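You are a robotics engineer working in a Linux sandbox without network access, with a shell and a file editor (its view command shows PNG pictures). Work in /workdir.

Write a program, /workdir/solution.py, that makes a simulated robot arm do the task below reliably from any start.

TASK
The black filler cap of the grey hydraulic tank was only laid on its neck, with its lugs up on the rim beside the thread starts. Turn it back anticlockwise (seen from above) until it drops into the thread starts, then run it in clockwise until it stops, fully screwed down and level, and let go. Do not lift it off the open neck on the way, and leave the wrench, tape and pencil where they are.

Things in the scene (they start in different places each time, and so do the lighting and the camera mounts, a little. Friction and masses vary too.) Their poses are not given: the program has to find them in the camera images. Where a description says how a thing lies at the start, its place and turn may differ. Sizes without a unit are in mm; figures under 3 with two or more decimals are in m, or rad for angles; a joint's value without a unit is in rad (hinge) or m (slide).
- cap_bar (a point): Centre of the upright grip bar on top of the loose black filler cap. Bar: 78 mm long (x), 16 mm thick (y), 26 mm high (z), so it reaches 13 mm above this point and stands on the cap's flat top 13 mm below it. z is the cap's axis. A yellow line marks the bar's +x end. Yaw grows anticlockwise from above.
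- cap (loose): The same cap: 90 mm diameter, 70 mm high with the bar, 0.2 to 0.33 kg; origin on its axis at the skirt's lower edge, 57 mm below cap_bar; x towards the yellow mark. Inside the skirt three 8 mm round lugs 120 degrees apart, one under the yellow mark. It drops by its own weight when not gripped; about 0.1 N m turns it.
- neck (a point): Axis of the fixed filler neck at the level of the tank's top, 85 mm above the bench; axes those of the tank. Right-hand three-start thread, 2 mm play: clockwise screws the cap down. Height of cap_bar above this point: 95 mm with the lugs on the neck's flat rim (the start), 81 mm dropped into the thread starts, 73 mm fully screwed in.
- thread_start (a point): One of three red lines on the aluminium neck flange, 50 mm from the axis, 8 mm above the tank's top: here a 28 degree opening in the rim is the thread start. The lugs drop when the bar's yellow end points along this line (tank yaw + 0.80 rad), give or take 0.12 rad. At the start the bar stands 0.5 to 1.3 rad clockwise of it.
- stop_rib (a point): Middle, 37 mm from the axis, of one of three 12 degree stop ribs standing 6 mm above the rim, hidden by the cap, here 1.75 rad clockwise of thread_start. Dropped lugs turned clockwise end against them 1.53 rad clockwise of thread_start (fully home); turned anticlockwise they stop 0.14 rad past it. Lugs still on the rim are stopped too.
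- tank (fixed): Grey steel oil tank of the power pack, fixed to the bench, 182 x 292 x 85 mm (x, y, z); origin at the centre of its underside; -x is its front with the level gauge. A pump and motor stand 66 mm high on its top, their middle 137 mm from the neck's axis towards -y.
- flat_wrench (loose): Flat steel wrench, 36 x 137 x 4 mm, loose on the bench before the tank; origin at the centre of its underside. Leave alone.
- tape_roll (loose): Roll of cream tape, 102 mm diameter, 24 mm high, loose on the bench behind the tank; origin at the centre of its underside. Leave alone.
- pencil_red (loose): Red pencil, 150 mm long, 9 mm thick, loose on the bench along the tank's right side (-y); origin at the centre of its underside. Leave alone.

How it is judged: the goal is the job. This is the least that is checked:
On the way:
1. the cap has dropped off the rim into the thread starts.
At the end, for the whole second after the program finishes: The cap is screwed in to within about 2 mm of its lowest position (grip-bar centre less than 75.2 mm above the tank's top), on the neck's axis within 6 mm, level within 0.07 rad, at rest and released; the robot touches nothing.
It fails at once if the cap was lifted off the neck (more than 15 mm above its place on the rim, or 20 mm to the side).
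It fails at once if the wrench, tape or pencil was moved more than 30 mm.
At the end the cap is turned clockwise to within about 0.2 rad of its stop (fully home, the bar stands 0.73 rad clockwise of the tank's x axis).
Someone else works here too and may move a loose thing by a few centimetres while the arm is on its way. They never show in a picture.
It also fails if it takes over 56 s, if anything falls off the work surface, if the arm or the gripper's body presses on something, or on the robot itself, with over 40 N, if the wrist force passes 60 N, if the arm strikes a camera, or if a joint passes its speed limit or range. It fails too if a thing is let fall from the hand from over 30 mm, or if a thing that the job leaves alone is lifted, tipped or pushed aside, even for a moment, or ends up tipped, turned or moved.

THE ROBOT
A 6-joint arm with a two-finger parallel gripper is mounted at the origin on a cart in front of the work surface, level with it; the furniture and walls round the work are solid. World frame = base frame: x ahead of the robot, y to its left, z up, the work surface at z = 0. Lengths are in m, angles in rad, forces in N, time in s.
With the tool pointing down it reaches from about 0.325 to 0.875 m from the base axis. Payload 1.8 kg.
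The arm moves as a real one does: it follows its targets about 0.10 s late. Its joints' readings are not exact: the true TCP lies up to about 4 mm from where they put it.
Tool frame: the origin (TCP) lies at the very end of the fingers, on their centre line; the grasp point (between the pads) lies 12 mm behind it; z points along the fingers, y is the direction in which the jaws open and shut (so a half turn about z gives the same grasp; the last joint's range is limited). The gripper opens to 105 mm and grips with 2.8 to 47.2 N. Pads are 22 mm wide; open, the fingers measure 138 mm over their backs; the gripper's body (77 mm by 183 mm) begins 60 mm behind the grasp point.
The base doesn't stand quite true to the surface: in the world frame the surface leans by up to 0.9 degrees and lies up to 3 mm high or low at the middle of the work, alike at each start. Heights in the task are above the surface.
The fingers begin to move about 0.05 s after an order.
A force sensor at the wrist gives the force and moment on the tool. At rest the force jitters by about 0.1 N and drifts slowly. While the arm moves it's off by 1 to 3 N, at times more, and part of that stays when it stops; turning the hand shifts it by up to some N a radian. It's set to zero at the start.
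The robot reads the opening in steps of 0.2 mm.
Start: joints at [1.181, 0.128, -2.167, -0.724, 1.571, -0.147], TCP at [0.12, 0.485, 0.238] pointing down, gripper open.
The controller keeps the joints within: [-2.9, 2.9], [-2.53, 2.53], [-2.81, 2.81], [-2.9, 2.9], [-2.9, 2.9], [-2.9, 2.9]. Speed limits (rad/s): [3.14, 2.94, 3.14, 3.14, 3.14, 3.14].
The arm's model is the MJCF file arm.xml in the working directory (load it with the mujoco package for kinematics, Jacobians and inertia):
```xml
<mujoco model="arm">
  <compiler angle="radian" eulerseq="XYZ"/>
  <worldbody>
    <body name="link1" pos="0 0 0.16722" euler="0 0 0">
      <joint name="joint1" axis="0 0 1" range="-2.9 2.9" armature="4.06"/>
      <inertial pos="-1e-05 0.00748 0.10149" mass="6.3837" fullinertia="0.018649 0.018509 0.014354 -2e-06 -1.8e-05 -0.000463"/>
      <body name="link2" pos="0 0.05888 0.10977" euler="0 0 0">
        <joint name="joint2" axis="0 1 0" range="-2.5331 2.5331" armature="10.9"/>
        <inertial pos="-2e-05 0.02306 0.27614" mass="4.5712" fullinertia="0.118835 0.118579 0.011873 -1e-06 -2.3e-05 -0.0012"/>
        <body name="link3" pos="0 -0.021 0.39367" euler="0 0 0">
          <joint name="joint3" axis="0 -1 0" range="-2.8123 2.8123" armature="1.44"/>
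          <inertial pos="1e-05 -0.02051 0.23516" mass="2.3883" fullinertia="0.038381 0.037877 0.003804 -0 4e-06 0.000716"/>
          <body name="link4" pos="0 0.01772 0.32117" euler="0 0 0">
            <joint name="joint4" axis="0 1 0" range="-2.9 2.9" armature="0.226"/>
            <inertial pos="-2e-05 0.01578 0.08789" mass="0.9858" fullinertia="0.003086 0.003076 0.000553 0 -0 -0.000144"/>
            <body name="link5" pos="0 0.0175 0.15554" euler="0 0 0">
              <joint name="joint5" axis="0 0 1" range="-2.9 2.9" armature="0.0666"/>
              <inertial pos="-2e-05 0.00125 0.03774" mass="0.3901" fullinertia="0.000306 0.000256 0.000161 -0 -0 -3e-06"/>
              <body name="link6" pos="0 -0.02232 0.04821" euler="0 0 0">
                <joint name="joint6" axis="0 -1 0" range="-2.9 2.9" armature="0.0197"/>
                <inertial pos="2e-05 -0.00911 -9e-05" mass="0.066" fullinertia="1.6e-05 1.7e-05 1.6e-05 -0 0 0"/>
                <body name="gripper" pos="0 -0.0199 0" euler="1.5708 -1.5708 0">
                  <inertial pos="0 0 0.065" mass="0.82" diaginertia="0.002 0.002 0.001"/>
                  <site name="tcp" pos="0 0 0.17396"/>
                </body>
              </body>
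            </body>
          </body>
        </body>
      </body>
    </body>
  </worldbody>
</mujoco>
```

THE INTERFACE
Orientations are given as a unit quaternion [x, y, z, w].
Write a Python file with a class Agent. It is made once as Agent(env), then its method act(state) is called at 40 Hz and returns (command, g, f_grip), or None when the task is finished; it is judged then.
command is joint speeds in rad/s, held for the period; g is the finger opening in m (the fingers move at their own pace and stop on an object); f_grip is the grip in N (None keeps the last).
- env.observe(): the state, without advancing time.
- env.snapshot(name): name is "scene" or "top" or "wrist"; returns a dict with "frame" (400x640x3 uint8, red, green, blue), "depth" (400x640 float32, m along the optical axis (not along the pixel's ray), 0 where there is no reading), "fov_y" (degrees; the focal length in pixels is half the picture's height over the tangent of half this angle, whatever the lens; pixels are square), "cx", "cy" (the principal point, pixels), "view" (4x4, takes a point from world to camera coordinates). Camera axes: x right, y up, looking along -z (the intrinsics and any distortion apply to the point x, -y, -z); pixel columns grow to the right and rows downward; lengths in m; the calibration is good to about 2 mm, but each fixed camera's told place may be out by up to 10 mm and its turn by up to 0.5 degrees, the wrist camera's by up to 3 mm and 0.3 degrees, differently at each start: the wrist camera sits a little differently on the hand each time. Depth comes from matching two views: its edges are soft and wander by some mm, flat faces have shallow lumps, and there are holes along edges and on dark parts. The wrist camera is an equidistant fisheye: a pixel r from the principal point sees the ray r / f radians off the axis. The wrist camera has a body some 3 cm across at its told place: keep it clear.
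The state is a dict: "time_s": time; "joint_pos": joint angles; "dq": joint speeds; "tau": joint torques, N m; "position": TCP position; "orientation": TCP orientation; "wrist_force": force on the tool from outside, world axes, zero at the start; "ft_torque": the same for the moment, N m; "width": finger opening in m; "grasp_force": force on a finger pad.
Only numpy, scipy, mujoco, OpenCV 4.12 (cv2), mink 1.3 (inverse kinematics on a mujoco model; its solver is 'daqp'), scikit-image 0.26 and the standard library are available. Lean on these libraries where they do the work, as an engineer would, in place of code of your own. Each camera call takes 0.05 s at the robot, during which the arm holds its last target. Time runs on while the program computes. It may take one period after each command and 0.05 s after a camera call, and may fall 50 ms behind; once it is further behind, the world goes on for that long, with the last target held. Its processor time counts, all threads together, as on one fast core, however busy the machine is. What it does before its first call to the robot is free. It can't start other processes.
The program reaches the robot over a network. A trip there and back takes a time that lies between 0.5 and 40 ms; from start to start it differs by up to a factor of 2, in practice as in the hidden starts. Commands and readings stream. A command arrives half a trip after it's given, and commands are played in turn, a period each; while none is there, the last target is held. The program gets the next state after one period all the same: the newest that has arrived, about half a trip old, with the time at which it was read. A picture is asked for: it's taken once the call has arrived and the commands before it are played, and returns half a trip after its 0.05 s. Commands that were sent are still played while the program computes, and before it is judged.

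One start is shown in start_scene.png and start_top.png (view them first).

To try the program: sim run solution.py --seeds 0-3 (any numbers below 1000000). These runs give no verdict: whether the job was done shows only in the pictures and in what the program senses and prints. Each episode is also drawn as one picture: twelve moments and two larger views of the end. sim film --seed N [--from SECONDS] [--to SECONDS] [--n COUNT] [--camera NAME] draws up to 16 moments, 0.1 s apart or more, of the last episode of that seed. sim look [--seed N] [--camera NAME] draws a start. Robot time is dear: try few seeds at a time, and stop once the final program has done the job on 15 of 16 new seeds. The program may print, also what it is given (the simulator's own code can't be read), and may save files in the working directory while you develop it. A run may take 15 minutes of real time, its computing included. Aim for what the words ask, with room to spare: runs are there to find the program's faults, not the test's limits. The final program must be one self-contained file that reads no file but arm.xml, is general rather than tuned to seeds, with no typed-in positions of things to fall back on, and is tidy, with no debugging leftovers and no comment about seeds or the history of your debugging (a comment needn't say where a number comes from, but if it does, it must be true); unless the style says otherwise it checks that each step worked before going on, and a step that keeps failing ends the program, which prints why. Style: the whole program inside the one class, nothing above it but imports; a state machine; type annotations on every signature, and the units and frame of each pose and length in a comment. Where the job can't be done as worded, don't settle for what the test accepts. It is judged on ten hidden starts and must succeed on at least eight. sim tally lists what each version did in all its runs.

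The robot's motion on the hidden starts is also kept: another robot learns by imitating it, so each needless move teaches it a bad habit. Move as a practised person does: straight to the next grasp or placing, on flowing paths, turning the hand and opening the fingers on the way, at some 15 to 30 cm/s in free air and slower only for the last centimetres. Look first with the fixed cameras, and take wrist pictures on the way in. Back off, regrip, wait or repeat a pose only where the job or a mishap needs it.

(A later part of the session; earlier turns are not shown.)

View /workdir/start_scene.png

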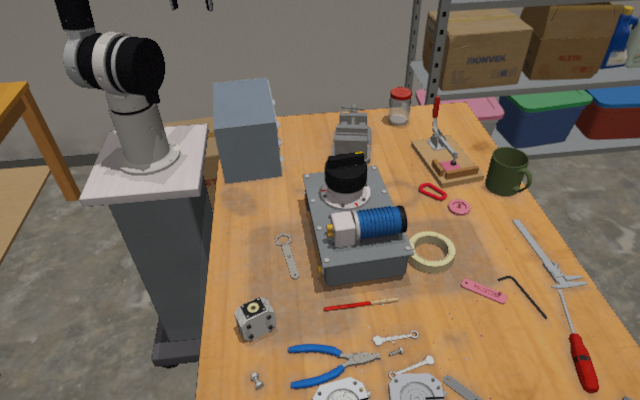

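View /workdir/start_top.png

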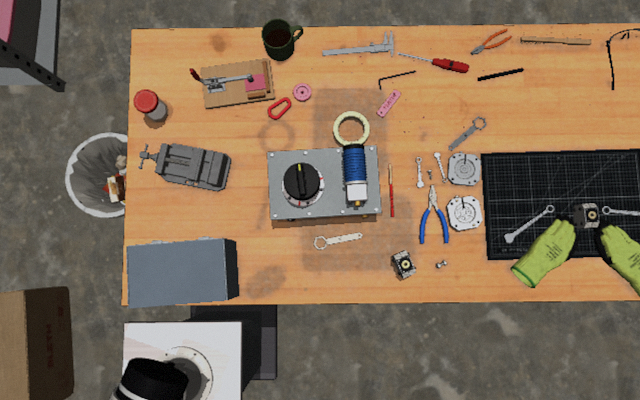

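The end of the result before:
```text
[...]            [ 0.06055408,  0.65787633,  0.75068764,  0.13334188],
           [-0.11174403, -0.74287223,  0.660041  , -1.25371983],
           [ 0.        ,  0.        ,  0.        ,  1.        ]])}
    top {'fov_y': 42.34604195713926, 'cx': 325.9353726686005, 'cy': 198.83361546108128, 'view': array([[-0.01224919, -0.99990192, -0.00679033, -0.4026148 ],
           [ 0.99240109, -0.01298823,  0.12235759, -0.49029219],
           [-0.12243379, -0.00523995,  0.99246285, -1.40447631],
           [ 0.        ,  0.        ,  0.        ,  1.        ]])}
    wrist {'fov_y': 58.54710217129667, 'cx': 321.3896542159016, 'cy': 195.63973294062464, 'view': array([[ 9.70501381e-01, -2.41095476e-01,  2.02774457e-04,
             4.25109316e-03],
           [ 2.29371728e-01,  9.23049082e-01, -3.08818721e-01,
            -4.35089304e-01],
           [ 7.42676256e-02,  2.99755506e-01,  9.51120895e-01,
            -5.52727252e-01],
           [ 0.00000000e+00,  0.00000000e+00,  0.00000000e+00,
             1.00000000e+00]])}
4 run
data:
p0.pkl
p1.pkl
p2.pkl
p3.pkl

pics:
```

```bash
cd /workdir; cat > dev/v.py <<'E'
import numpy as np,pickle,cv2
def cloud(s,fish=False):
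    H,W=s['depth'].shape; f=H/2/np.tan(np.radians(s['fov_y'])/2)
    v,u=np.mgrid[:H,:W]; x=(u-s['cx'])/f;y=(v-s['cy'])/f
    if fish:
        r=np.hypot(x,y)+1e-9;k=np.tan(r)/r;x=x*k;y=y*k
    d=s['depth'];P=np.stack([x*d,-y*d,-d],-1);T=np.linalg.inv(s['view'])
    return P@T[:3,:3].T+T[:3,3]
if __name__=='__main__':
  rows=[]
  for i in range(4):
    d=pickle.load(open(f'data/p{i}.pkl','rb'))
    row=[]
    for n,(u,v) in (('top',(320,185)),('scene',(355,210))):
        s=d[n];P=cloud(s)
        sl=np.s_[v-85:v+85,u-85:u+85]
        row.append(cv2.resize(s['frame'][sl][...,::-1],None,fx=2.5,fy=2.5,interpolation=cv2.INTER_CUBIC))
        z=cv2.applyColorMap(np.clip(P[...,2]/0.22*255,0,255).astype('u1'),cv2.COLORMAP_TURBO);z[s['depth']==0]=0
        row.append(cv2.resize(z[sl],None,fx=2.5,fy=2.5,interpolation=0))
    rows.append(np.hstack(row))
  cv2.imwrite('dev/a.png',np.vstack(rows))
  cv2.imwrite('dev/b.png',np.vstack([np.hstack([pickle.load(open(f'data/p{i}.pkl','rb'))[n]['frame'][...,::-1] for n in('top','wrist')]) for i in (1,2,3)]))
  print(np.linalg.inv(d['wrist']['view']), np.linalg.inv(d['top']['view']),np.linalg.inv(d['scene']['view']))
  from scipy.spatial.transform import Rotation as R
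  T=np.eye(4);T[:3,:3]=R.from_quat(d['st']['orientation']).as_matrix();T[:3,3]=d['st']['position'];print(T);print(np.linalg.inv(T)@np.linalg.inv(d['wrist']['view']))
E
python dev/v.py
```

View /workdir/dev/a.png

View /workdir/dev/b.png

```text
[[ 9.70501520e-01  2.29371152e-01  7.42675892e-02  1.36721784e-01]
 [-2.41094917e-01  9.23049213e-01  2.99755552e-01  5.68317913e-01]
 [ 2.02636473e-04 -3.08818758e-01  9.51120883e-01  3.91343633e-01]
 [ 0.00000000e+00  0.00000000e+00  0.00000000e+00  1.00000000e+00]] [[-1.95325862e-04  9.90265687e-01 -1.39189911e-01  3.10451011e-01]
 [-9.99994906e-01 -6.36880122e-04 -3.12778177e-03 -3.97411984e-01]
 [-3.18598225e-03  1.39188591e-01  9.90260767e-01  1.43149339e+00]
 [ 0.00000000e+00  0.00000000e+00  0.00000000e+00  1.00000000e+00]] [[ 0.98692608  0.11944269 -0.10821437  0.36520978]
 [-0.16010289  0.64927334 -0.74351274 -1.09924053]
 [-0.01854646  0.75111755  0.65990791  0.73301829]
 [ 0.          0.          0.          1.        ]]
[[ 2.40394700e-01  9.70674885e-01 -8.09603194e-04  1.19994653e-01]
 [ 9.70672938e-01 -2.40395861e-01 -1.96937627e-03  4.84817161e-01]
 [-2.10624934e-03 -3.12432291e-04 -9.99997733e-01  2.37598493e-01]
 [ 0.00000000e+00  0.00000000e+00  0.00000000e+00  1.00000000e+00]]
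[[-7.21315952e-04  9.51768950e-01  3.06814840e-01  8.47492084e-02]
 [ 9.99999608e-01  8.44091221e-04 -2.67471241e-04 -3.88466416e-03]
 [-5.13550535e-04  3.06814527e-01 -9.51769186e-01 -1.53922778e-01]
 [ 0.00000000e+00  0.00000000e+00  0.00000000e+00  1.00000000e+00]]
```

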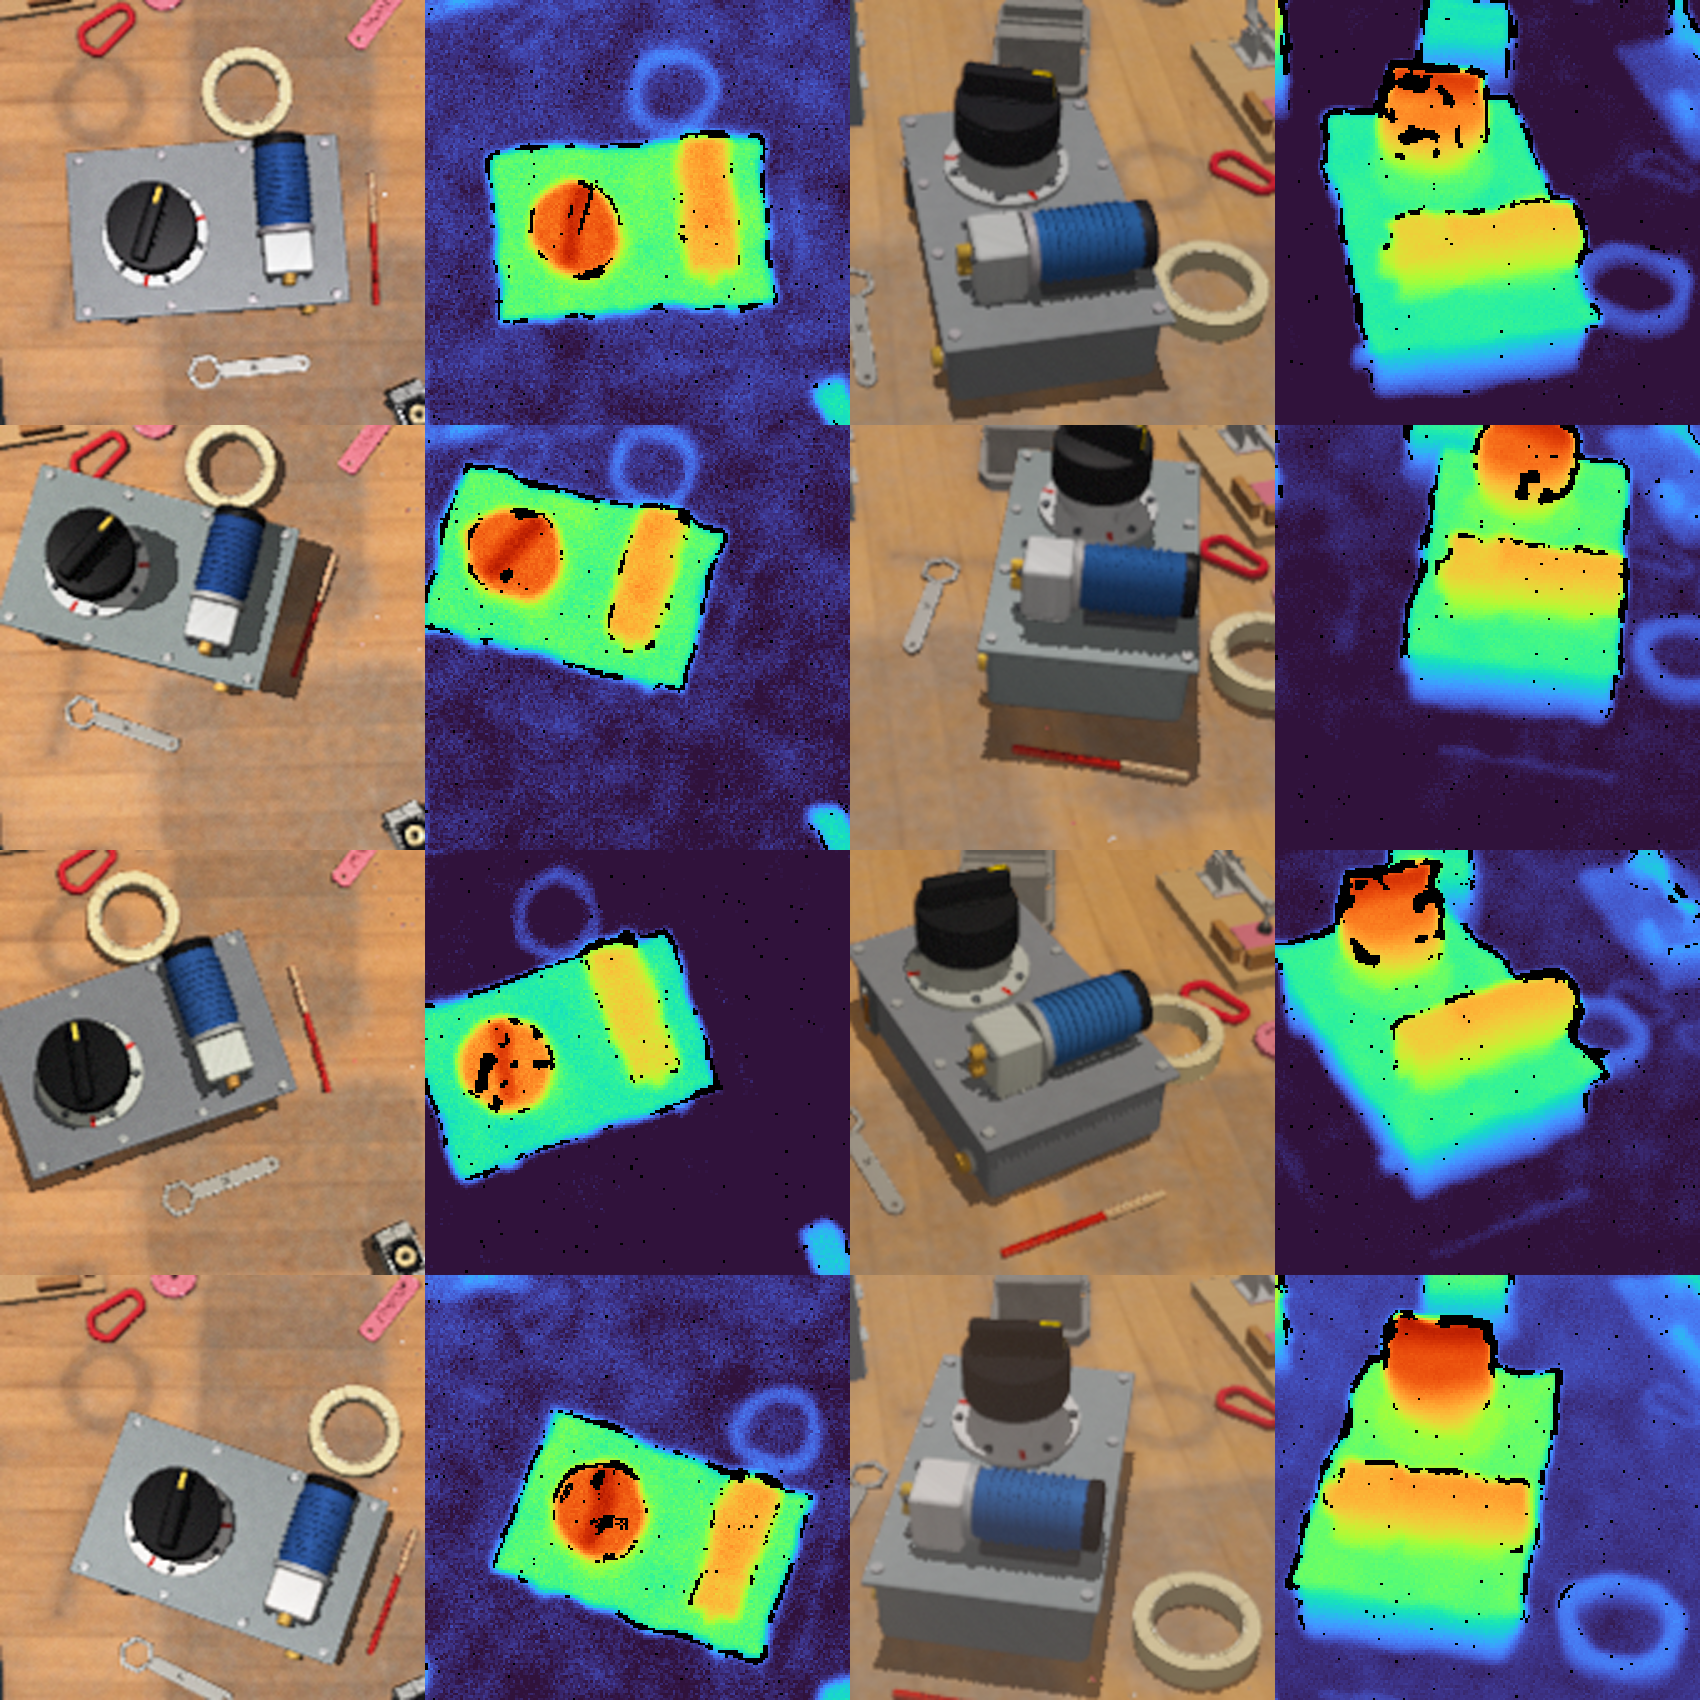

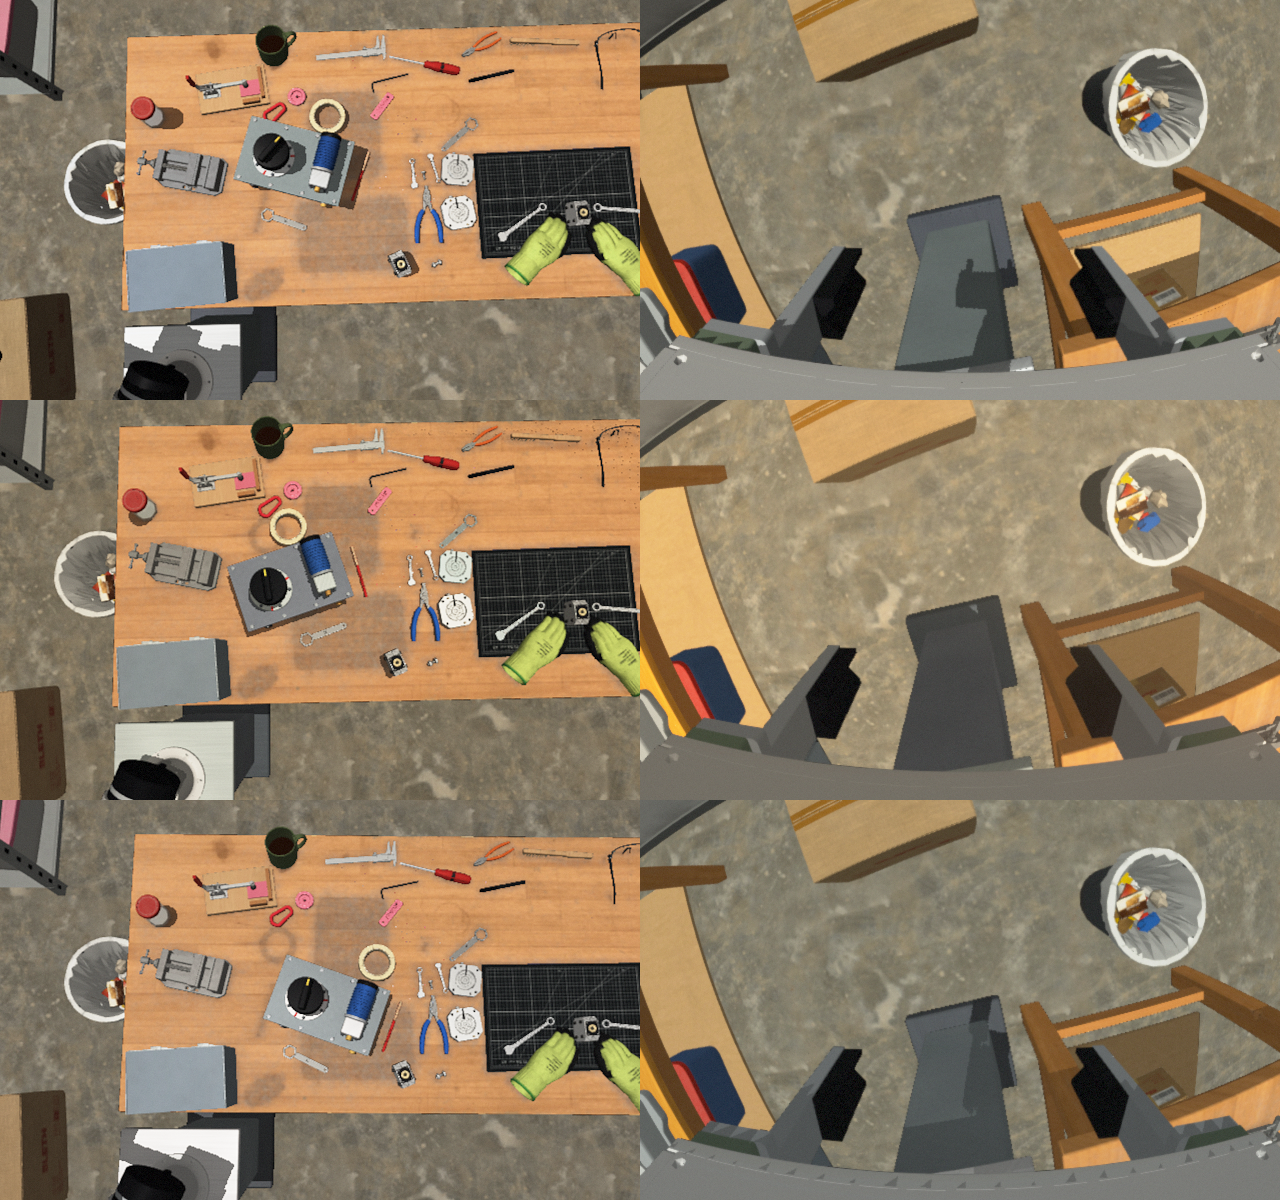

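```bash
cd /workdir; cat > dev/v2.py <<'E'
import sys;sys.path.insert(0,'dev')
from v import *
d=pickle.load(open('data/p0.pkl','rb'))
H=np.full((400,400),-0.1)
for n in('top','scene','wrist'):
    P=cloud(d[n],n=='wrist')[d[n]['depth']>0]
    i=((1.3-P[:,0])/0.004).astype(int);j=((0.8-P[:,1])/0.004).astype(int)
    ok=(i>=0)&(i<400)&(j>=0)&(j<400)
    np.maximum.at(H,(i[ok],j[ok]),P[ok,2])
im=cv2.resize(cv2.applyColorMap(np.clip((H+.1)/.5*255,0,255).astype('u1'),cv2.COLORMAP_TURBO),None,fx=2,fy=2,interpolation=0)
for r in(.5,.62): cv2.circle(im,(400,650),int(r*500),(255,255,255))
cv2.imwrite('dev/a.png',im)
print('box',np.median(H[245:265,210:240]),'vice',H[165:190,200:240].max())
for k in range(4):
    d=pickle.load(open(f'data/p{k}.pkl','rb'));s=d['top'];P=cloud(s);ok=s['depth']>0
    T=P[ok&(abs(P[...,2])<.025)]
    for _ in range(3):
        A=np.c_[T[:,:2],np.ones(len(T))];c=np.linalg.lstsq(A,T[:,2])[0];r=T[:,2]-A@c;T=T[abs(r)<2*r.std()]
    h=P[...,2]-P[...,:2]@c[:2]-c[2]
    m=cv2.morphologyEx((ok&(h>.06)&(h<.22)).astype('u1'),cv2.MORPH_CLOSE,np.ones((3,3)))
    n,l,st,_=cv2.connectedComponentsWithStats(m)
    print(k,c,r.std())
    for i in range(1,n):
        if st[i,4]>1000:
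            q=P[(l==i)&ok];hh=h[(l==i)&ok];print(cv2.minAreaRect(q[:,:2].astype('f4')),np.percentile(hh,[25,50,90,99]))
E
python dev/v2.py
```

View /workdir/dev/a.png

```text
box 0.17835209390975582 vice 0.09375331756724159
0 [ 0.00464739 -0.00197929  0.00639411] 0.003740823762846991
((0.5042266845703125, -0.38470035791397095), (0.18557734787464142, 0.2978235185146332), 2.449111223220825) [0.08283656 0.08727259 0.1606071  0.18483174]
((0.32934024930000305, -0.984438419342041), (0.07217921316623688, 0.17802029848098755), 37.44440460205078) [0.06207468 0.06522736 0.07185694 0.07669094]
((0.3148886561393738, -1.189096450805664), (0.13938969373703003, 0.08844633400440216), 58.21470260620117) [0.06124268 0.0648545  0.07146132 0.07519253]
((0.286445677280426, -0.019753560423851013), (0.16653725504875183, 0.28264951705932617), 3.1429483890533447) [0.16533229 0.16842907 0.17261888 0.1759746 ]
1 [0.01072855 0.00757463 0.00354995] 0.003746450838579923
((0.5969335436820984, -0.3187805414199829), (0.29702305793762207, 0.1892775148153305), 74.15283966064453) [0.08266007 0.08788748 0.16354003 0.19012418]
((0.3304135799407959, -0.973032534122467), (0.07324618101119995, 0.1759004145860672), 36.492000579833984) [0.06260361 0.06617718 0.07347128 0.07777439]
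((0.3128412961959839, -1.1891671419143677), (0.16090157628059387, 0.07903946936130524), 44.36676788330078) [0.0619213  0.06577325 0.07500212 0.08017655]
((0.2991151213645935, -0.005231916904449463), (0.16757281124591827, 0.289502888917923), 3.380645275115967) [0.16595502 0.16913114 0.17372733 0.17693912]
2 [ 0.00606099  0.01066028 -0.00534348] 0.003834833858988501
((0.5122562050819397, -0.3094063699245453), (0.18663066625595093, 0.2965765595436096), 17.30366325378418) [0.08403414 0.0888143  0.16019295 0.18859343]
((0.31905603408813477, -0.9605647325515747), (0.07867493480443954, 0.17378582060337067), 38.897193908691406) [0.06209947 0.06518379 0.07168746 0.07622534]
((0.297242134809494, -1.182166337966919), (0.1897568702697754, 0.08253470063209534), 45.01335906982422) [0.06274012 0.06658814 0.07243601 0.0766819 ]
((0.2819717824459076, 0.0016655325889587402), (0.17070142924785614, 0.2837240397930145), 2.4953770637512207) [0.1663354  0.16943832 0.17422646 0.1782085 ]
3 [0.00602425 0.00464236 0.00536307] 0.003735881080005785
((0.49067550897598267, -0.3927991986274719), (0.29551172256469727, 0.19128496944904327), 71.7531967163086) [0.08376885 0.08831783 0.16437281 0.18902389]
((0.3281124234199524, -0.9731652736663818), (0.08255627751350403, 0.169157475233078), 38.064456939697266) [0.06247897 0.06523485 0.07003247 0.07383972]
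((0.3000415563583374, -0.023226484656333923), (0.16672328114509583, 0.2610756754875183), 1.4309053421020508) [0.16618061 0.16897524 0.17317707 0.17628145]
```

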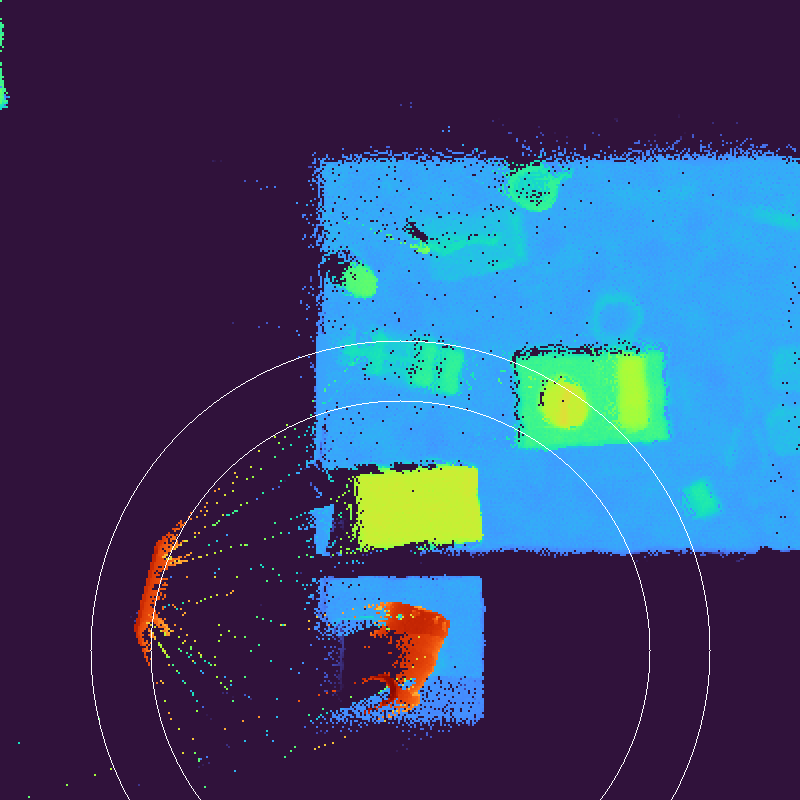

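```bash
cd /workdir; cat > dev/probe2.py <<'E'
import numpy as np, pickle, time, os, cv2, mujoco, mink
from scipy import ndimage
def cloud(s):
    H,W=s['depth'].shape; f=H/2/np.tan(np.radians(s['fov_y'])/2)
    v,u=np.mgrid[:H,:W]; x=(u-s['cx'])/f;y=(v-s['cy'])/f
    d=s['depth'];P=np.stack([x*d,-y*d,-d],-1);T=np.linalg.inv(s['view'])
    return P@T[:3,:3].T+T[:3,3]
def sm(x):
    x=np.clip(x,0,1);return x*x*(3-2*x)
class Agent:
    def __init__(s, env):
        s.env=env;s.m=mujoco.MjModel.from_xml_path('arm.xml');s.c=mink.Configuration(s.m)
        s.task=mink.FrameTask('tcp','site',1.,1.);s.k=0;s.log=[];s.pics=[]
    def act(s, st):
        if s.k==0:
            s.top=t=s.env.snapshot('top');P=cloud(t);ok=t['depth']>0
            m=ok&(P[...,2]>.13)&(P[...,2]<.22)&(P[...,0]>.39)&(P[...,0]<.8)&(abs(P[...,1]+.35)<.3)
            l,n=ndimage.label(ndimage.binary_closing(m,iterations=2))
            c=[P[(l==i)&m].mean(0) for i in range(1,n+1) if (l==i).sum()>400]
            s.cap=max(c,key=lambda p:p[1]);print(s.cap)
            s.c.update(st['joint_pos']);s.p0=st['position']
        t=s.k*.025;s.k+=1
        u=sm(t/4.5);a0=np.arctan2(s.p0[1],s.p0[0]);a1=np.arctan2(s.cap[1],s.cap[0])
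        a=a0+(a1-a0)*u;r=np.hypot(*s.p0[:2])*(1-u)+u*np.hypot(*s.cap[:2])
        z=s.p0[2]+(.29-s.p0[2])*sm(t/2.5)-.07*sm((t-3.9)/1.2);yaw=1.328*(1-u)
        if s.k in(150,166,178,190,225):
            t0=time.process_time();p=s.env.snapshot('wrist');s.pics.append((p,st,s.env.observe()))
        if s.k>230:
            k=len([f for f in os.listdir('data') if f.startswith('w')])
            pickle.dump(dict(top=s.top,pics=s.pics,log=s.log),open(f'data/w{k}.pkl','wb'));return None
        R=np.array([[np.cos(yaw),np.sin(yaw),0],[np.sin(yaw),-np.cos(yaw),0],[0,0,-1]])
        p=np.array([r*np.cos(a),r*np.sin(a),z])
        s.task.set_target(mink.SE3.from_rotation_and_translation(mink.SO3.from_matrix(R),p))
        v=mink.solve_ik(s.c,[s.task],.025,'daqp',damping=1e-6);s.c.integrate_inplace(v,.025)
        s.log.append((st,p,s.c.q.copy()))
        return v,.055,20.
E
sim run dev/probe2.py --seeds 1-4
cat > dev/v3.py <<'E'
import sys;sys.path.insert(0,'dev')
from v import *
rows=[]
for i in range(4):
    d=pickle.load(open(f'data/w{i}.pkl','rb'))
    row=[]
    for j in (1,3):
        s=d['pics'][j][0];P=cloud(s,True)
        z=cv2.applyColorMap(np.clip((P[...,2]-.07)/0.14*255,0,255).astype('u1'),cv2.COLORMAP_TURBO);z[s['depth']==0]=0
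        row+=[s['frame'][:,100:560,::-1],z[:,100:560]]
    rows.append(np.hstack(row))
cv2.imwrite('dev/a.png',np.vstack(rows))
for st,p,q in d['log'][:4]+d['log'][4:145:12]+d['log'][145:170]+d['log'][170::8]:
    print(round(st['time_s'],3),(1e3*(st['position']-p)).round(1),st['dq'][0].round(3),st['wrist_force'].round(1),st['ft_torque'].round(2),round(st['width'],4))
E
python dev/v3.py
```

View /workdir/dev/a.png

```text
seed 1: ran (7.45 s)
  peaks (forces smoothed over 0.04 s; joint_speed as a share of its limit): {'wrist_N': 1.29, 'joint_speed': 0.19}
  printed:
    [ 0.48729374 -0.26418203  0.1621667 ]
seed 2: ran (7.45 s)
  peaks (forces smoothed over 0.04 s; joint_speed as a share of its limit): {'wrist_N': 1.46, 'joint_speed': 0.18}
  printed:
    [ 0.60032639 -0.26738904  0.17328224]
seed 3: ran (7.44 s)
  peaks (forces smoothed over 0.04 s; joint_speed as a share of its limit): {'wrist_N': 1.35, 'joint_speed': 0.2}
  printed:
    [ 0.48795596 -0.33174913  0.1730961 ]
seed 4: ran (7.42 s)
  peaks (forces smoothed over 0.04 s; joint_speed as a share of its limit): {'wrist_N': 1.42, 'joint_speed': 0.19}
  printed:
    [ 0.53729909 -0.29264426  0.15681943]
seed 1 drawn, picture: /workdir/pics/film_8_1.png
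seed 2 drawn, picture: /workdir/pics/film_8_2.png
seed 3 drawn, picture: /workdir/pics/film_8_3.png
seed 4 drawn, picture: /workdir/pics/film_8_4.png
4 run
0.0 [-0.  0.  0.] -0.001 [0. 0. 0.] [-0.  0.  0.] 0.1053
0.083 [-0.1 -0.  -0. ] 0.001 [ 0.1 -0.1 -0.1] [ 0.   -0.01 -0.  ] 0.1053
0.108 [-0.3  0.  -0.1] 0.0 [-0.1 -0.2  0. ] [-0.01 -0.   -0.  ] 0.1053
0.133 [-0.7  0.  -0.2] -0.002 [-0.  -0.  -0.1] [0.01 0.01 0.  ] 0.1046
0.158 [-1.3  0.1 -0.2] 0.0 [-0.1  0.1  0.1] [-0.01 -0.01 -0.  ] 0.1023
0.458 [-11.8   2.   -1.2] -0.143 [-0.3 -0.1 -0.6] [-0.01  0.02 -0.  ] 0.0565
0.758 [-17.6   3.9  -0.9] -0.259 [-0.2 -0.4 -0.3] [ 0.01  0.01 -0.01] 0.055
1.058 [-23.6   7.3  -0.4] -0.357 [-0.7 -0.6  0.3] [-0.    0.01  0.01] 0.055
1.358 [-28.2  12.6  -0.7] -0.436 [-1.  -0.7 -1.4] [ 0.02  0.01 -0.  ] 0.055
1.658 [-30.3  19.4  -0.5] -0.5 [-1.  -0.6 -0.4] [ 0.02 -0.02 -0.03] 0.055
1.958 [-29.6  26.7   0.3] -0.544 [-1.3 -0.5  0.3] [ 0.01 -0.   -0.01] 0.055
2.258 [-26.1  33.4   1.5] -0.566 [-0.8 -0.6  0.1] [ 0.02 -0.02 -0.02] 0.055
2.558 [-20.2  38.3   3.2] -0.569 [-0.8 -0.9  0.8] [ 0.   -0.02 -0.02] 0.055
2.858 [-13.1  40.6   3.5] -0.551 [-1.5 -0.4 -0.4] [-0.   -0.03 -0.03] 0.055
3.158 [-5.9 39.6  3.6] -0.512 [-0.9 -1.5  0.7] [-0.01 -0.01 -0.02] 0.055
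3.458 [ 0.  35.5  3.6] -0.455 [-1.5 -0.7  0.3] [-0.   -0.02 -0.01] 0.055
3.683 [ 3.  30.6  3.6] -0.398 [-2.  -2.4  0.8] [-0.02 -0.02 -0.02] 0.055
3.708 [ 3.2 29.9  3.6] -0.389 [-1.7 -1.5  0.2] [-0.01 -0.01 -0.03] 0.055
3.733 [ 3.5 29.3  3.5] -0.384 [-2.  -1.7 -0. ] [-0.   -0.02 -0.02] 0.055
3.758 [ 3.6 28.6  3.6] -0.375 [-2.  -0.6  0.2] [-0.01 -0.04 -0.03] 0.055
3.783 [ 3.8 28.   3.6] -0.367 [-2.6 -0.3  0.5] [-0.02 -0.02 -0.03] 0.055
3.875 [ 2.4 13.8  3.4] -0.215 [-2.2 -2.4  0.9] [-0.15 -0.01 -0.04] 0.055
3.9 [ 2.8 16.   3.1] -0.156 [-2.  -1.5  0.4] [-0.07 -0.   -0.03] 0.055
3.925 [ 3.2 18.6  2.9] -0.149 [-1.5 -0.3  0.4] [ 0.01 -0.01 -0.03] 0.055
3.95 [ 3.6 20.9  2.7] -0.173 [-1.2  0.1  0.1] [ 0.06 -0.01 -0.03] 0.055
3.975 [ 4.  22.5  2.6] -0.206 [-1.5  0.4 -0.1] [ 0.07 -0.01 -0.03] 0.055
4.0 [ 4.3 23.4  2.6] -0.242 [-1.1  0.6 -0.1] [ 0.05 -0.03 -0.02] 0.055
4.025 [ 4.6 23.6  2.7] -0.266 [-1.1 -0.6 -0.5] [ 0.06 -0.02 -0.03] 0.055
4.05 [ 4.8 23.3  2.8] -0.282 [-0.3 -1.3 -0.6] [ 0.02 -0.02 -0.01] 0.055
4.075 [ 5.  22.7  3. ] -0.289 [-0.7 -1.2 -0.4] [-0.   -0.02 -0.02] 0.055
4.1 [ 5.  21.8  3.3] -0.291 [-1.6 -1.4 -0. ] [-0.01 -0.02 -0.04] 0.055
4.125 [ 4.9 20.9  3.7] -0.285 [-2.5 -1.4  0.3] [-0.02 -0.02 -0.01] 0.055
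4.15 [ 4.9 19.9  4.1] -0.279 [-2.6 -0.9  0.3] [-0.02 -0.01 -0.02] 0.055
4.175 [ 4.8 18.9  4.7] -0.268 [-3.3 -0.9  0.3] [-0.02 -0.02 -0.02] 0.055
4.2 [ 4.6 17.9  5.3] -0.258 [-2.1 -0.9  0.6] [-0.02 -0.02 -0.02] 0.055
4.225 [ 4.4 16.9  5.8] -0.245 [-1.7 -0.9  0.3] [-0.01 -0.02 -0.02] 0.055
4.25 [ 4.1 16.1  6.3] -0.232 [-1.4 -1.   0.4] [-0.02 -0.02 -0.03] 0.055
4.342 [0.8 7.8 3.2] -0.123 [-1.8 -2.  -0.4] [-0.07  0.01 -0.01] 0.055
4.367 [0.9 8.8 3.7] -0.086 [-2.5 -1.4 -0.1] [-0.05 -0.   -0.04] 0.055
4.392 [1.2 9.9 4.7] -0.078 [-2.5 -0.9 -0.7] [ 0.01 -0.02 -0.03] 0.055
4.417 [ 1.8 10.6  6.1] -0.089 [-2.3 -0.7 -0.2] [ 0.04 -0.02 -0.03] 0.055
4.442 [ 2.4 10.8  7.8] -0.106 [-1.7 -0.4  0.1] [ 0.02 -0.02 -0.02] 0.055
4.708 [2.1 0.7 8.6] -0.044 [-2.  -2.   0.1] [-0.02 -0.01 -0.03] 0.055
4.908 [ 1.2 -0.6 13.3] 0.0 [-2.1 -1.4  0. ] [-0.01 -0.01 -0.03] 0.055
5.175 [ 0.5 -0.3  8.2] -0.001 [-2.  -1.1  0.1] [-0.01 -0.03 -0.03] 0.055
5.375 [ 0.4 -0.2  4.8] 0.002 [-2.2 -0.5 -0.3] [ 0.   -0.04 -0.03] 0.055
5.575 [ 0.4 -0.2  0.3] 0.002 [-2.2 -0.9  0.1] [-0.01 -0.03 -0.02] 0.055
5.775 [ 0.5 -0.2  0.5] 0.001 [-2.  -1.1  0. ] [ 0.   -0.03 -0.04] 0.055
6.042 [ 0.5 -0.2  0.5] 0.0 [-1.8 -0.9  0.1] [-0.   -0.04 -0.02] 0.055
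```

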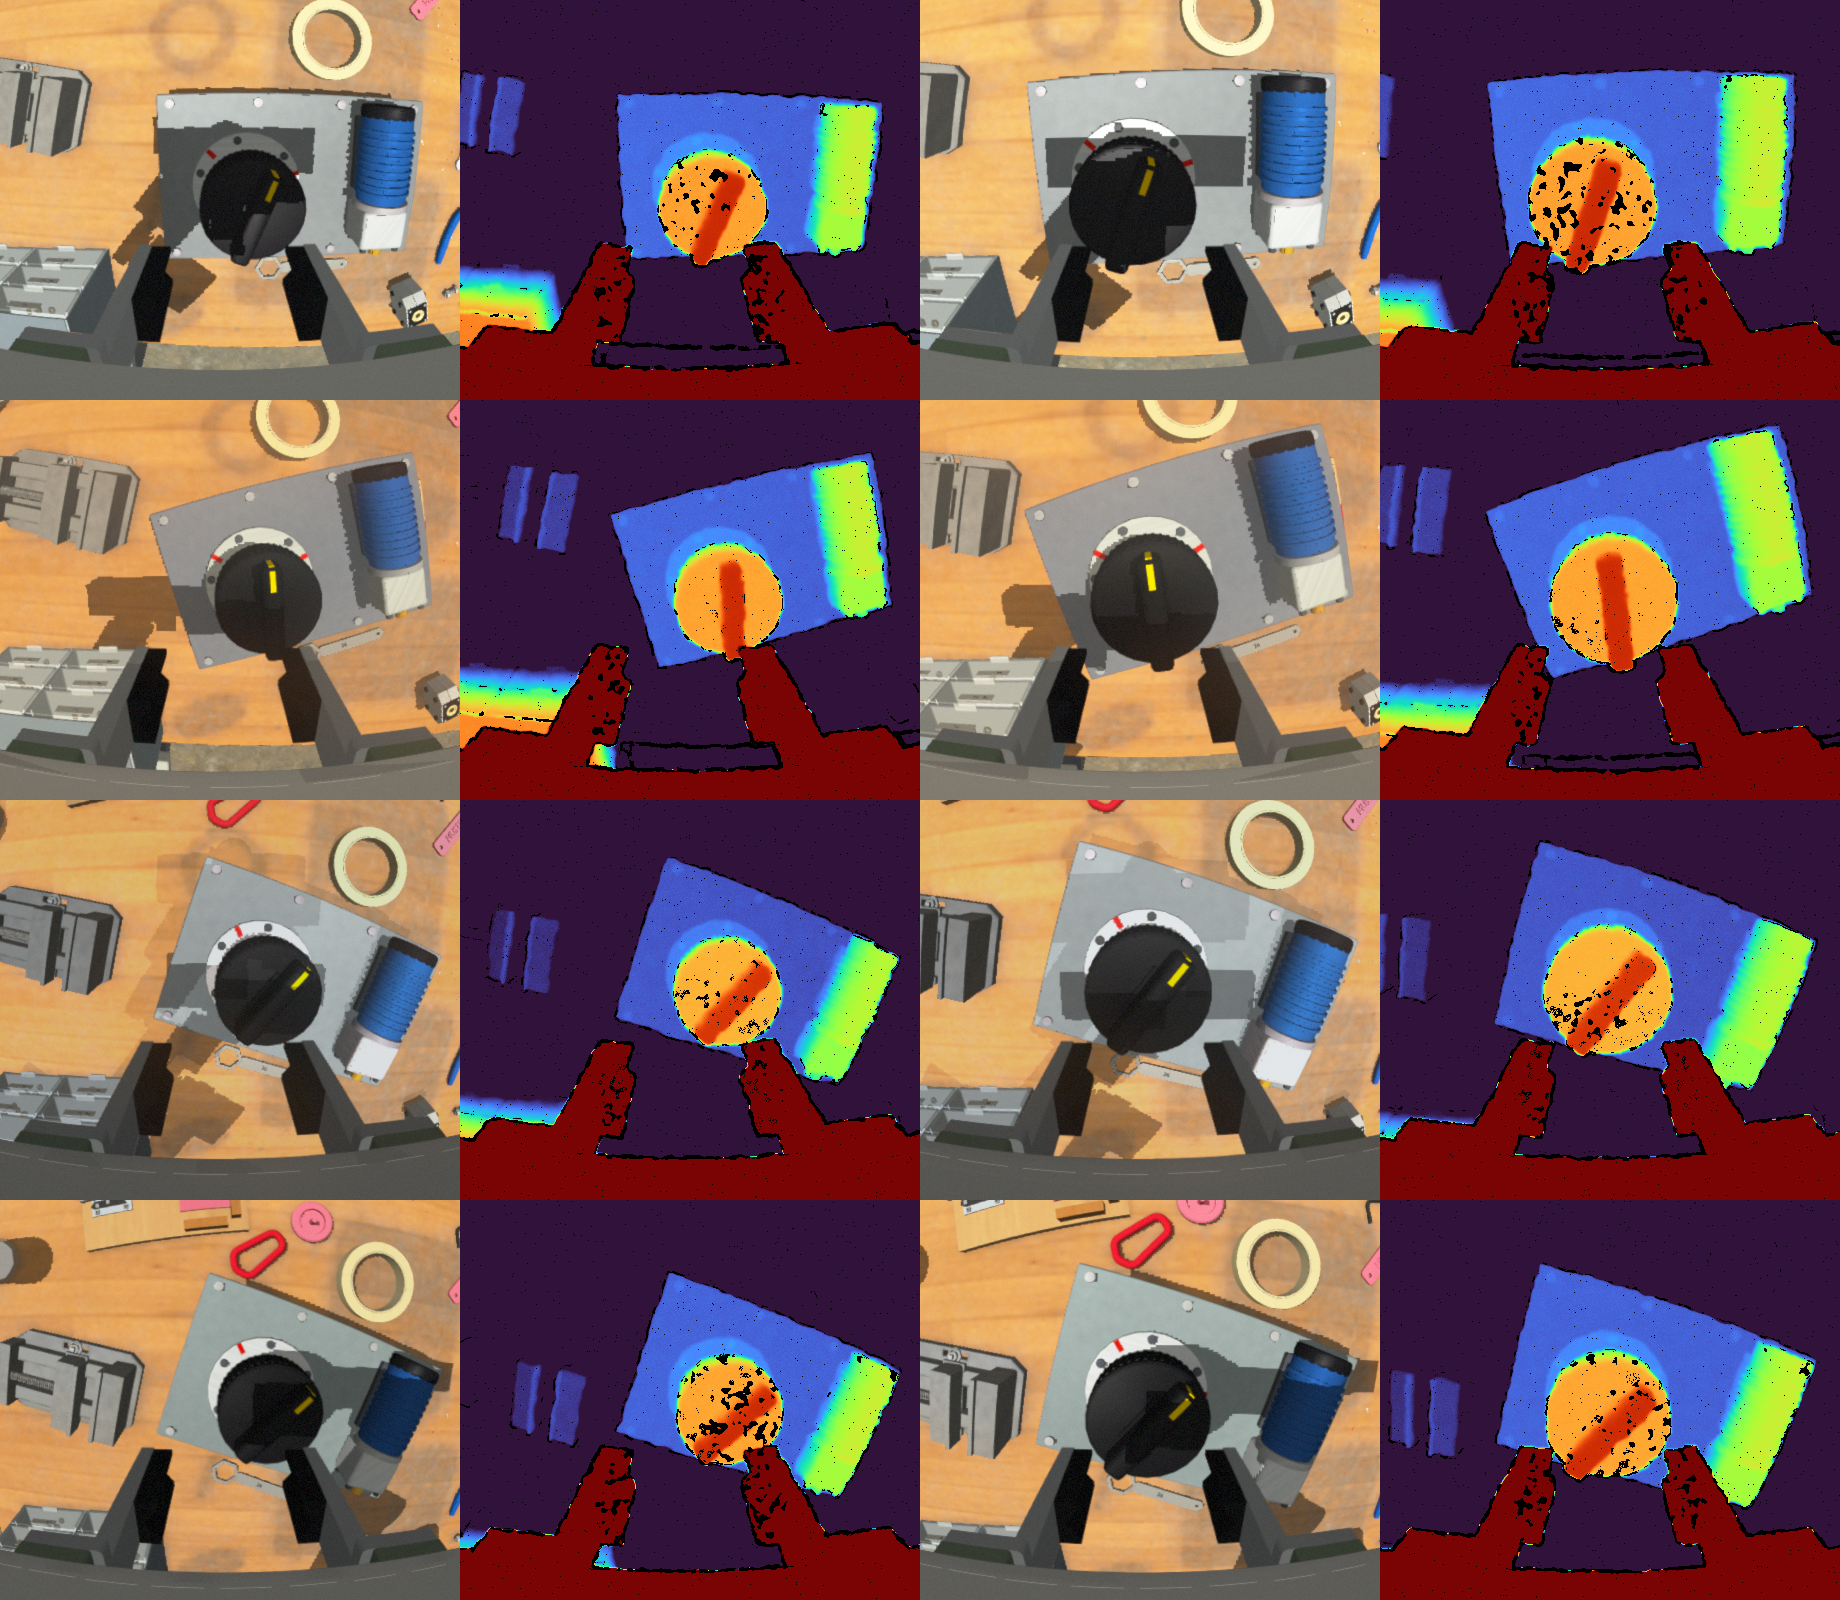

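```bash
cd /workdir; cat > dev/v4.py <<'E'
import sys,time;sys.path.insert(0,'dev')
from v import *
from scipy.optimize import least_squares
np.set_printoptions(precision=4,suppress=True,linewidth=200)
def plane(T):
    for _ in range(4):
        A=np.c_[T[:,:2],np.ones(len(T))];c=np.linalg.lstsq(A,T[:,2])[0];r=T[:,2]-A@c;T=T[abs(r)<2*r.std()]
    return c
def rect(q):
    c,(a,b),an=cv2.minAreaRect(q[:,:2].astype('f4'));an=np.radians(an)
    if a>b:a,b,an=b,a,an+np.pi/2
    return np.array([*c,a,b,(an+np.pi/2)%np.pi-np.pi/2])
for i in range(4):
    d=pickle.load(open(f'data/w{i}.pkl','rb'))
    s=d['top'];P=cloud(s);ok=s['depth']>0;c=plane(P[ok&(abs(P[...,2])<.025)]);h=P[...,2]-P[...,:2]@c[:2]-c[2]
    m=cv2.morphologyEx((ok&(h>.06)&(h<.22)).astype('u1'),cv2.MORPH_CLOSE,np.ones((3,3)))
    n,l,st,_=cv2.connectedComponentsWithStats(m)
    for k in range(1,n):
        if st[k,4]>4000:print('top',rect(P[(l==k)&ok]),c)
    for s,st,st2 in d['pics']:
        g=st['position'] if 0 else d['log'][-1][1]
        P=cloud(s,True);ok=s['depth']>0;rr=np.linalg.norm(P[...,:2]-g[:2],axis=-1)
        m=ok&(abs(P[...,2]-.085)<.015)&(rr<.1)&(rr>.065);c=plane(P[m]);h=P[...,2]-P[...,:2]@c[:2]-c[2]
        cap=ok&(rr<.075)&(h>.076)&(h<.09);bar=ok&(rr<.075)&(h>.101)&(h<.115)
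        bar=cv2.morphologyEx(bar.astype('u1'),cv2.MORPH_OPEN,np.ones((2,2)))>0
        Q=P[cap][:,:2].astype('f4');hull=cv2.convexHull(Q)[:,0].astype(float)
        f=least_squares(lambda x:np.linalg.norm(hull-x[:2],axis=1)-x[2],[*Q.mean(0),.045],loss='soft_l1',f_scale=.0005).x
        b=rect(P[bar]);b[4]=(b[4])%np.pi-np.pi/2
        hsv=cv2.cvtColor(s['frame'],cv2.COLOR_RGB2HSV)
        ye=(hsv[...,0]>20)&(hsv[...,0]<36)&(hsv[...,1]>150)&(hsv[...,2]>60)&bar
        y=P[ye][:,:2].mean(0)-f[:2]
        t=cv2.morphologyEx((ok&(abs(h)<.005)).astype('u1'),cv2.MORPH_OPEN,np.ones((3,3)));n,l,stt,_=cv2.connectedComponentsWithStats(t);k=1+stt[1:,4].argmax()
        tr=rect(P[l==k])
        red=ok&((hsv[...,0]<8)|(hsv[...,0]>172))&(hsv[...,1]>130)&(hsv[...,2]>50)&(abs(np.linalg.norm(P[...,:2]-f[:2],axis=-1)-.052)<.01)&(h<.03)
        v=P[red][:,:2]-f[:2];a=np.angle(np.exp(3j*(np.arctan2(v[:,1],v[:,0])-.8)).mean())/3
        print(' circ',f,'bar',b,'h',np.median(h[cap]).round(4),np.median(h[bar]).round(4),'z',np.median(P[cap][:,2]).round(4),'yel',np.array([np.arctan2(y[1],y[0]),np.hypot(*y)]),'\n      tank',tr,'red',round(a,3),red.sum(),'pl',c[:2])
E
python dev/v4.py
```

```text
top [ 0.5065 -0.3847  0.191   0.2955  0.0512] [ 0.0049 -0.0022  0.0061]
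top [ 0.2903 -0.0327  0.1687  0.2654  0.0326] [ 0.0049 -0.0022  0.0061]
 circ [ 0.488  -0.3218  0.045 ] bar [ 0.5542 -0.2799  0.0342  0.1874  0.8198] h 0.0816 0.1071 z 0.1688 yel [-0.3113  0.0286] 
      tank [ 0.4951 -0.3749  0.1815  0.2873  0.0545] red 0.063 42 pl [-0.0022  0.0083]
 circ [ 0.4882 -0.3221  0.0449] bar [ 0.5156 -0.3213  0.0436  0.1545  0.1236] h 0.0818 0.1073 z 0.1689 yel [-0.3058  0.029 ] 
      tank [ 0.494  -0.3456  0.1816  0.2313  0.0511] red 0.068 55 pl [-0.0008  0.0097]
 circ [ 0.4879 -0.322   0.0453] bar [ 0.5076 -0.326   0.0269  0.1357 -0.145 ] h 0.0818 0.1075 z 0.1689 yel [-0.3163  0.0294] 
      tank [ 0.4955 -0.3412  0.1808  0.2214  0.0549] red 0.066 83 pl [-0.0008  0.0098]
 circ [ 0.4883 -0.3229  0.0454] bar [ 0.5066 -0.3269  0.0233  0.1306 -0.1935] h 0.0817 0.1074 z 0.1688 yel [-0.2963  0.0288] 
      tank [ 0.4944 -0.341   0.182   0.2211  0.0562] red 0.07 107 pl [-0.0015  0.0101]
 circ [ 0.4895 -0.3222  0.0446] bar [ 0.5022 -0.3265  0.0239  0.1397 -0.1922] h 0.0818 0.1074 z 0.1688 yel [-0.3271  0.0287] 
      tank [ 0.495  -0.342   0.1808  0.2261  0.0477] red 0.065 126 pl [-0.0017  0.0103]
top [ 0.5186 -0.3075  0.1974  0.2972  0.3101] [ 0.0054  0.0102 -0.0055]
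top [0.2817 0.0024 0.1651 0.2814 0.082 ] [ 0.0054  0.0102 -0.0055]
 circ [ 0.488  -0.2701  0.0459] bar [ 0.5348 -0.2386  0.0427  0.2186  0.7017] h 0.0818 0.107 z 0.1684 yel [0.1186 0.0303] 
      tank [ 0.5106 -0.3207  0.1811  0.29    0.3129] red 0.321 51 pl [-0.0027  0.0063]
 circ [ 0.4898 -0.2703  0.0448] bar [ 0.5199 -0.2612  0.0264  0.1458  0.3173] h 0.0818 0.1072 z 0.1683 yel [0.1395 0.0291] 
      tank [ 0.4999 -0.2862  0.1814  0.2193  0.3141] red 0.323 72 pl [-0.0016  0.0069]
 circ [ 0.4893 -0.2696  0.0454] bar [ 0.5064 -0.2688  0.0162  0.1397  0.1278] h 0.0817 0.1073 z 0.1683 yel [0.1192 0.0299] 
      tank [ 0.4998 -0.2864  0.1821  0.2211  0.3069] red 0.313 89 pl [-0.0013  0.0074]
 circ [ 0.4899 -0.2692  0.0453] bar [ 0.5054 -0.2691  0.0162  0.1348  0.1267] h 0.0817 0.1074 z 0.1682 yel [0.1061 0.0291] 
      tank [ 0.5004 -0.2862  0.1815  0.22    0.3091] red 0.311 114 pl [-0.0017  0.0072]
 circ [ 0.4842 -0.2651  0.0518] bar [ 0.4988 -0.2696  0.0165  0.1483  0.1405] h 0.0818 0.1074 z 0.1683 yel [-0.0313  0.0347] 
      tank [ 0.501  -0.287   0.1827  0.2208  0.3202] red 0.25 125 pl [-0.0006  0.0075]
top [ 0.5374 -0.3449  0.1824  0.2962 -0.2974] [ 0.0043  0.0053 -0.0126]
top [ 0.2858 -0.0045  0.1641  0.2791  0.0579] [ 0.0043  0.0053 -0.0126]
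 circ [ 0.5452 -0.2942  0.0453] bar [ 0.6024 -0.2513  0.0638  0.189   0.7814] h 0.0819 0.1071 z 0.1654 yel [-0.6708  0.0288] 
      tank [ 0.541  -0.3253  0.1819  0.2446 -0.2939] red -0.301 44 pl [-0.001   0.0051]
 circ [ 0.546  -0.2938  0.0448] bar [ 0.5721 -0.2922  0.0637  0.1367  0.1518] h 0.082 0.1075 z 0.1653 yel [-0.6736  0.0286] 
      tank [ 0.5423 -0.3197  0.182   0.2325 -0.2954] red -0.29 46 pl [-0.0014  0.0071]
 circ [ 0.5334 -0.2945  0.0554] bar [ 0.5639 -0.2996  0.0504  0.1171 -0.148 ] h 0.082 0.1076 z 0.1652 yel [-0.4444  0.0396] 
      tank [ 0.5462 -0.3091  0.1816  0.2119 -0.2928] red -0.381 25 pl [-0.0009  0.0081]
 circ [ 0.5465 -0.294   0.045 ] bar [ 0.5608 -0.2996  0.0464  0.116  -0.2097] h 0.0819 0.1076 z 0.1652 yel [-0.6589  0.0289] 
      tank [ 0.5458 -0.3104  0.1824  0.2145 -0.2961] red -0.283 60 pl [-0.0014  0.0083]
 circ [ 0.5463 -0.2942  0.0452] bar [ 0.554  -0.2981  0.0452  0.1303 -0.1998] h 0.0819 0.1076 z 0.1654 yel [-0.6409  0.0295] 
      tank [ 0.5458 -0.3116  0.1836  0.2168 -0.2952] red -0.284 69 pl [-0.0015  0.0077]
top [ 0.6001 -0.3189  0.1947  0.2978 -0.2703] [0.0107 0.0073 0.0034]
top [ 0.302  -0.0044  0.1689  0.2899  0.044 ] [0.0107 0.0073 0.0034]
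 circ [ 0.5874 -0.2687  0.0461] bar [ 0.6477 -0.2195  0.0675  0.1981  0.7947] h 0.0821 0.1075 z 0.1684 yel [-0.7928  0.0301] 
      tank [ 0.5837 -0.302   0.1817  0.2464 -0.2852] red -0.33 35 pl [0.0008 0.0034]
 circ [ 0.5891 -0.2691  0.0449] bar [ 0.6215 -0.2386  0.0769  0.1274  0.7552] h 0.082 0.1075 z 0.1681 yel [-0.7054  0.0283] 
      tank [ 0.5882 -0.2879  0.1824  0.2181 -0.2959] red -0.294 42 pl [-0.0005  0.0028]
 circ [ 0.5884 -0.2687  0.0459] bar [ 0.6193 -0.2747  0.0539  0.1314 -0.1468] h 0.082 0.1075 z 0.1679 yel [-0.7166  0.0299] 
      tank [ 0.5879 -0.2883  0.1821  0.2191 -0.2923] red -0.304 47 pl [-0.0001  0.0037]
 circ [ 0.5894 -0.2681  0.0457] bar [ 0.6129 -0.2746  0.0492  0.1381 -0.1921] h 0.0819 0.1075 z 0.168 yel [-0.7252  0.0302] 
      tank [ 0.5888 -0.2863  0.1827  0.2161 -0.2986] red -0.298 60 pl [0.0003 0.0037]
 circ [ 0.5889 -0.2679  0.0461] bar [ 0.6102 -0.2755  0.0526  0.1429 -0.1967] h 0.082 0.1076 z 0.1681 yel [-0.7461  0.0307] 
      tank [ 0.5889 -0.2903  0.1815  0.2243 -0.291 ] red -0.312 65 pl [0.0005 0.0031]
```

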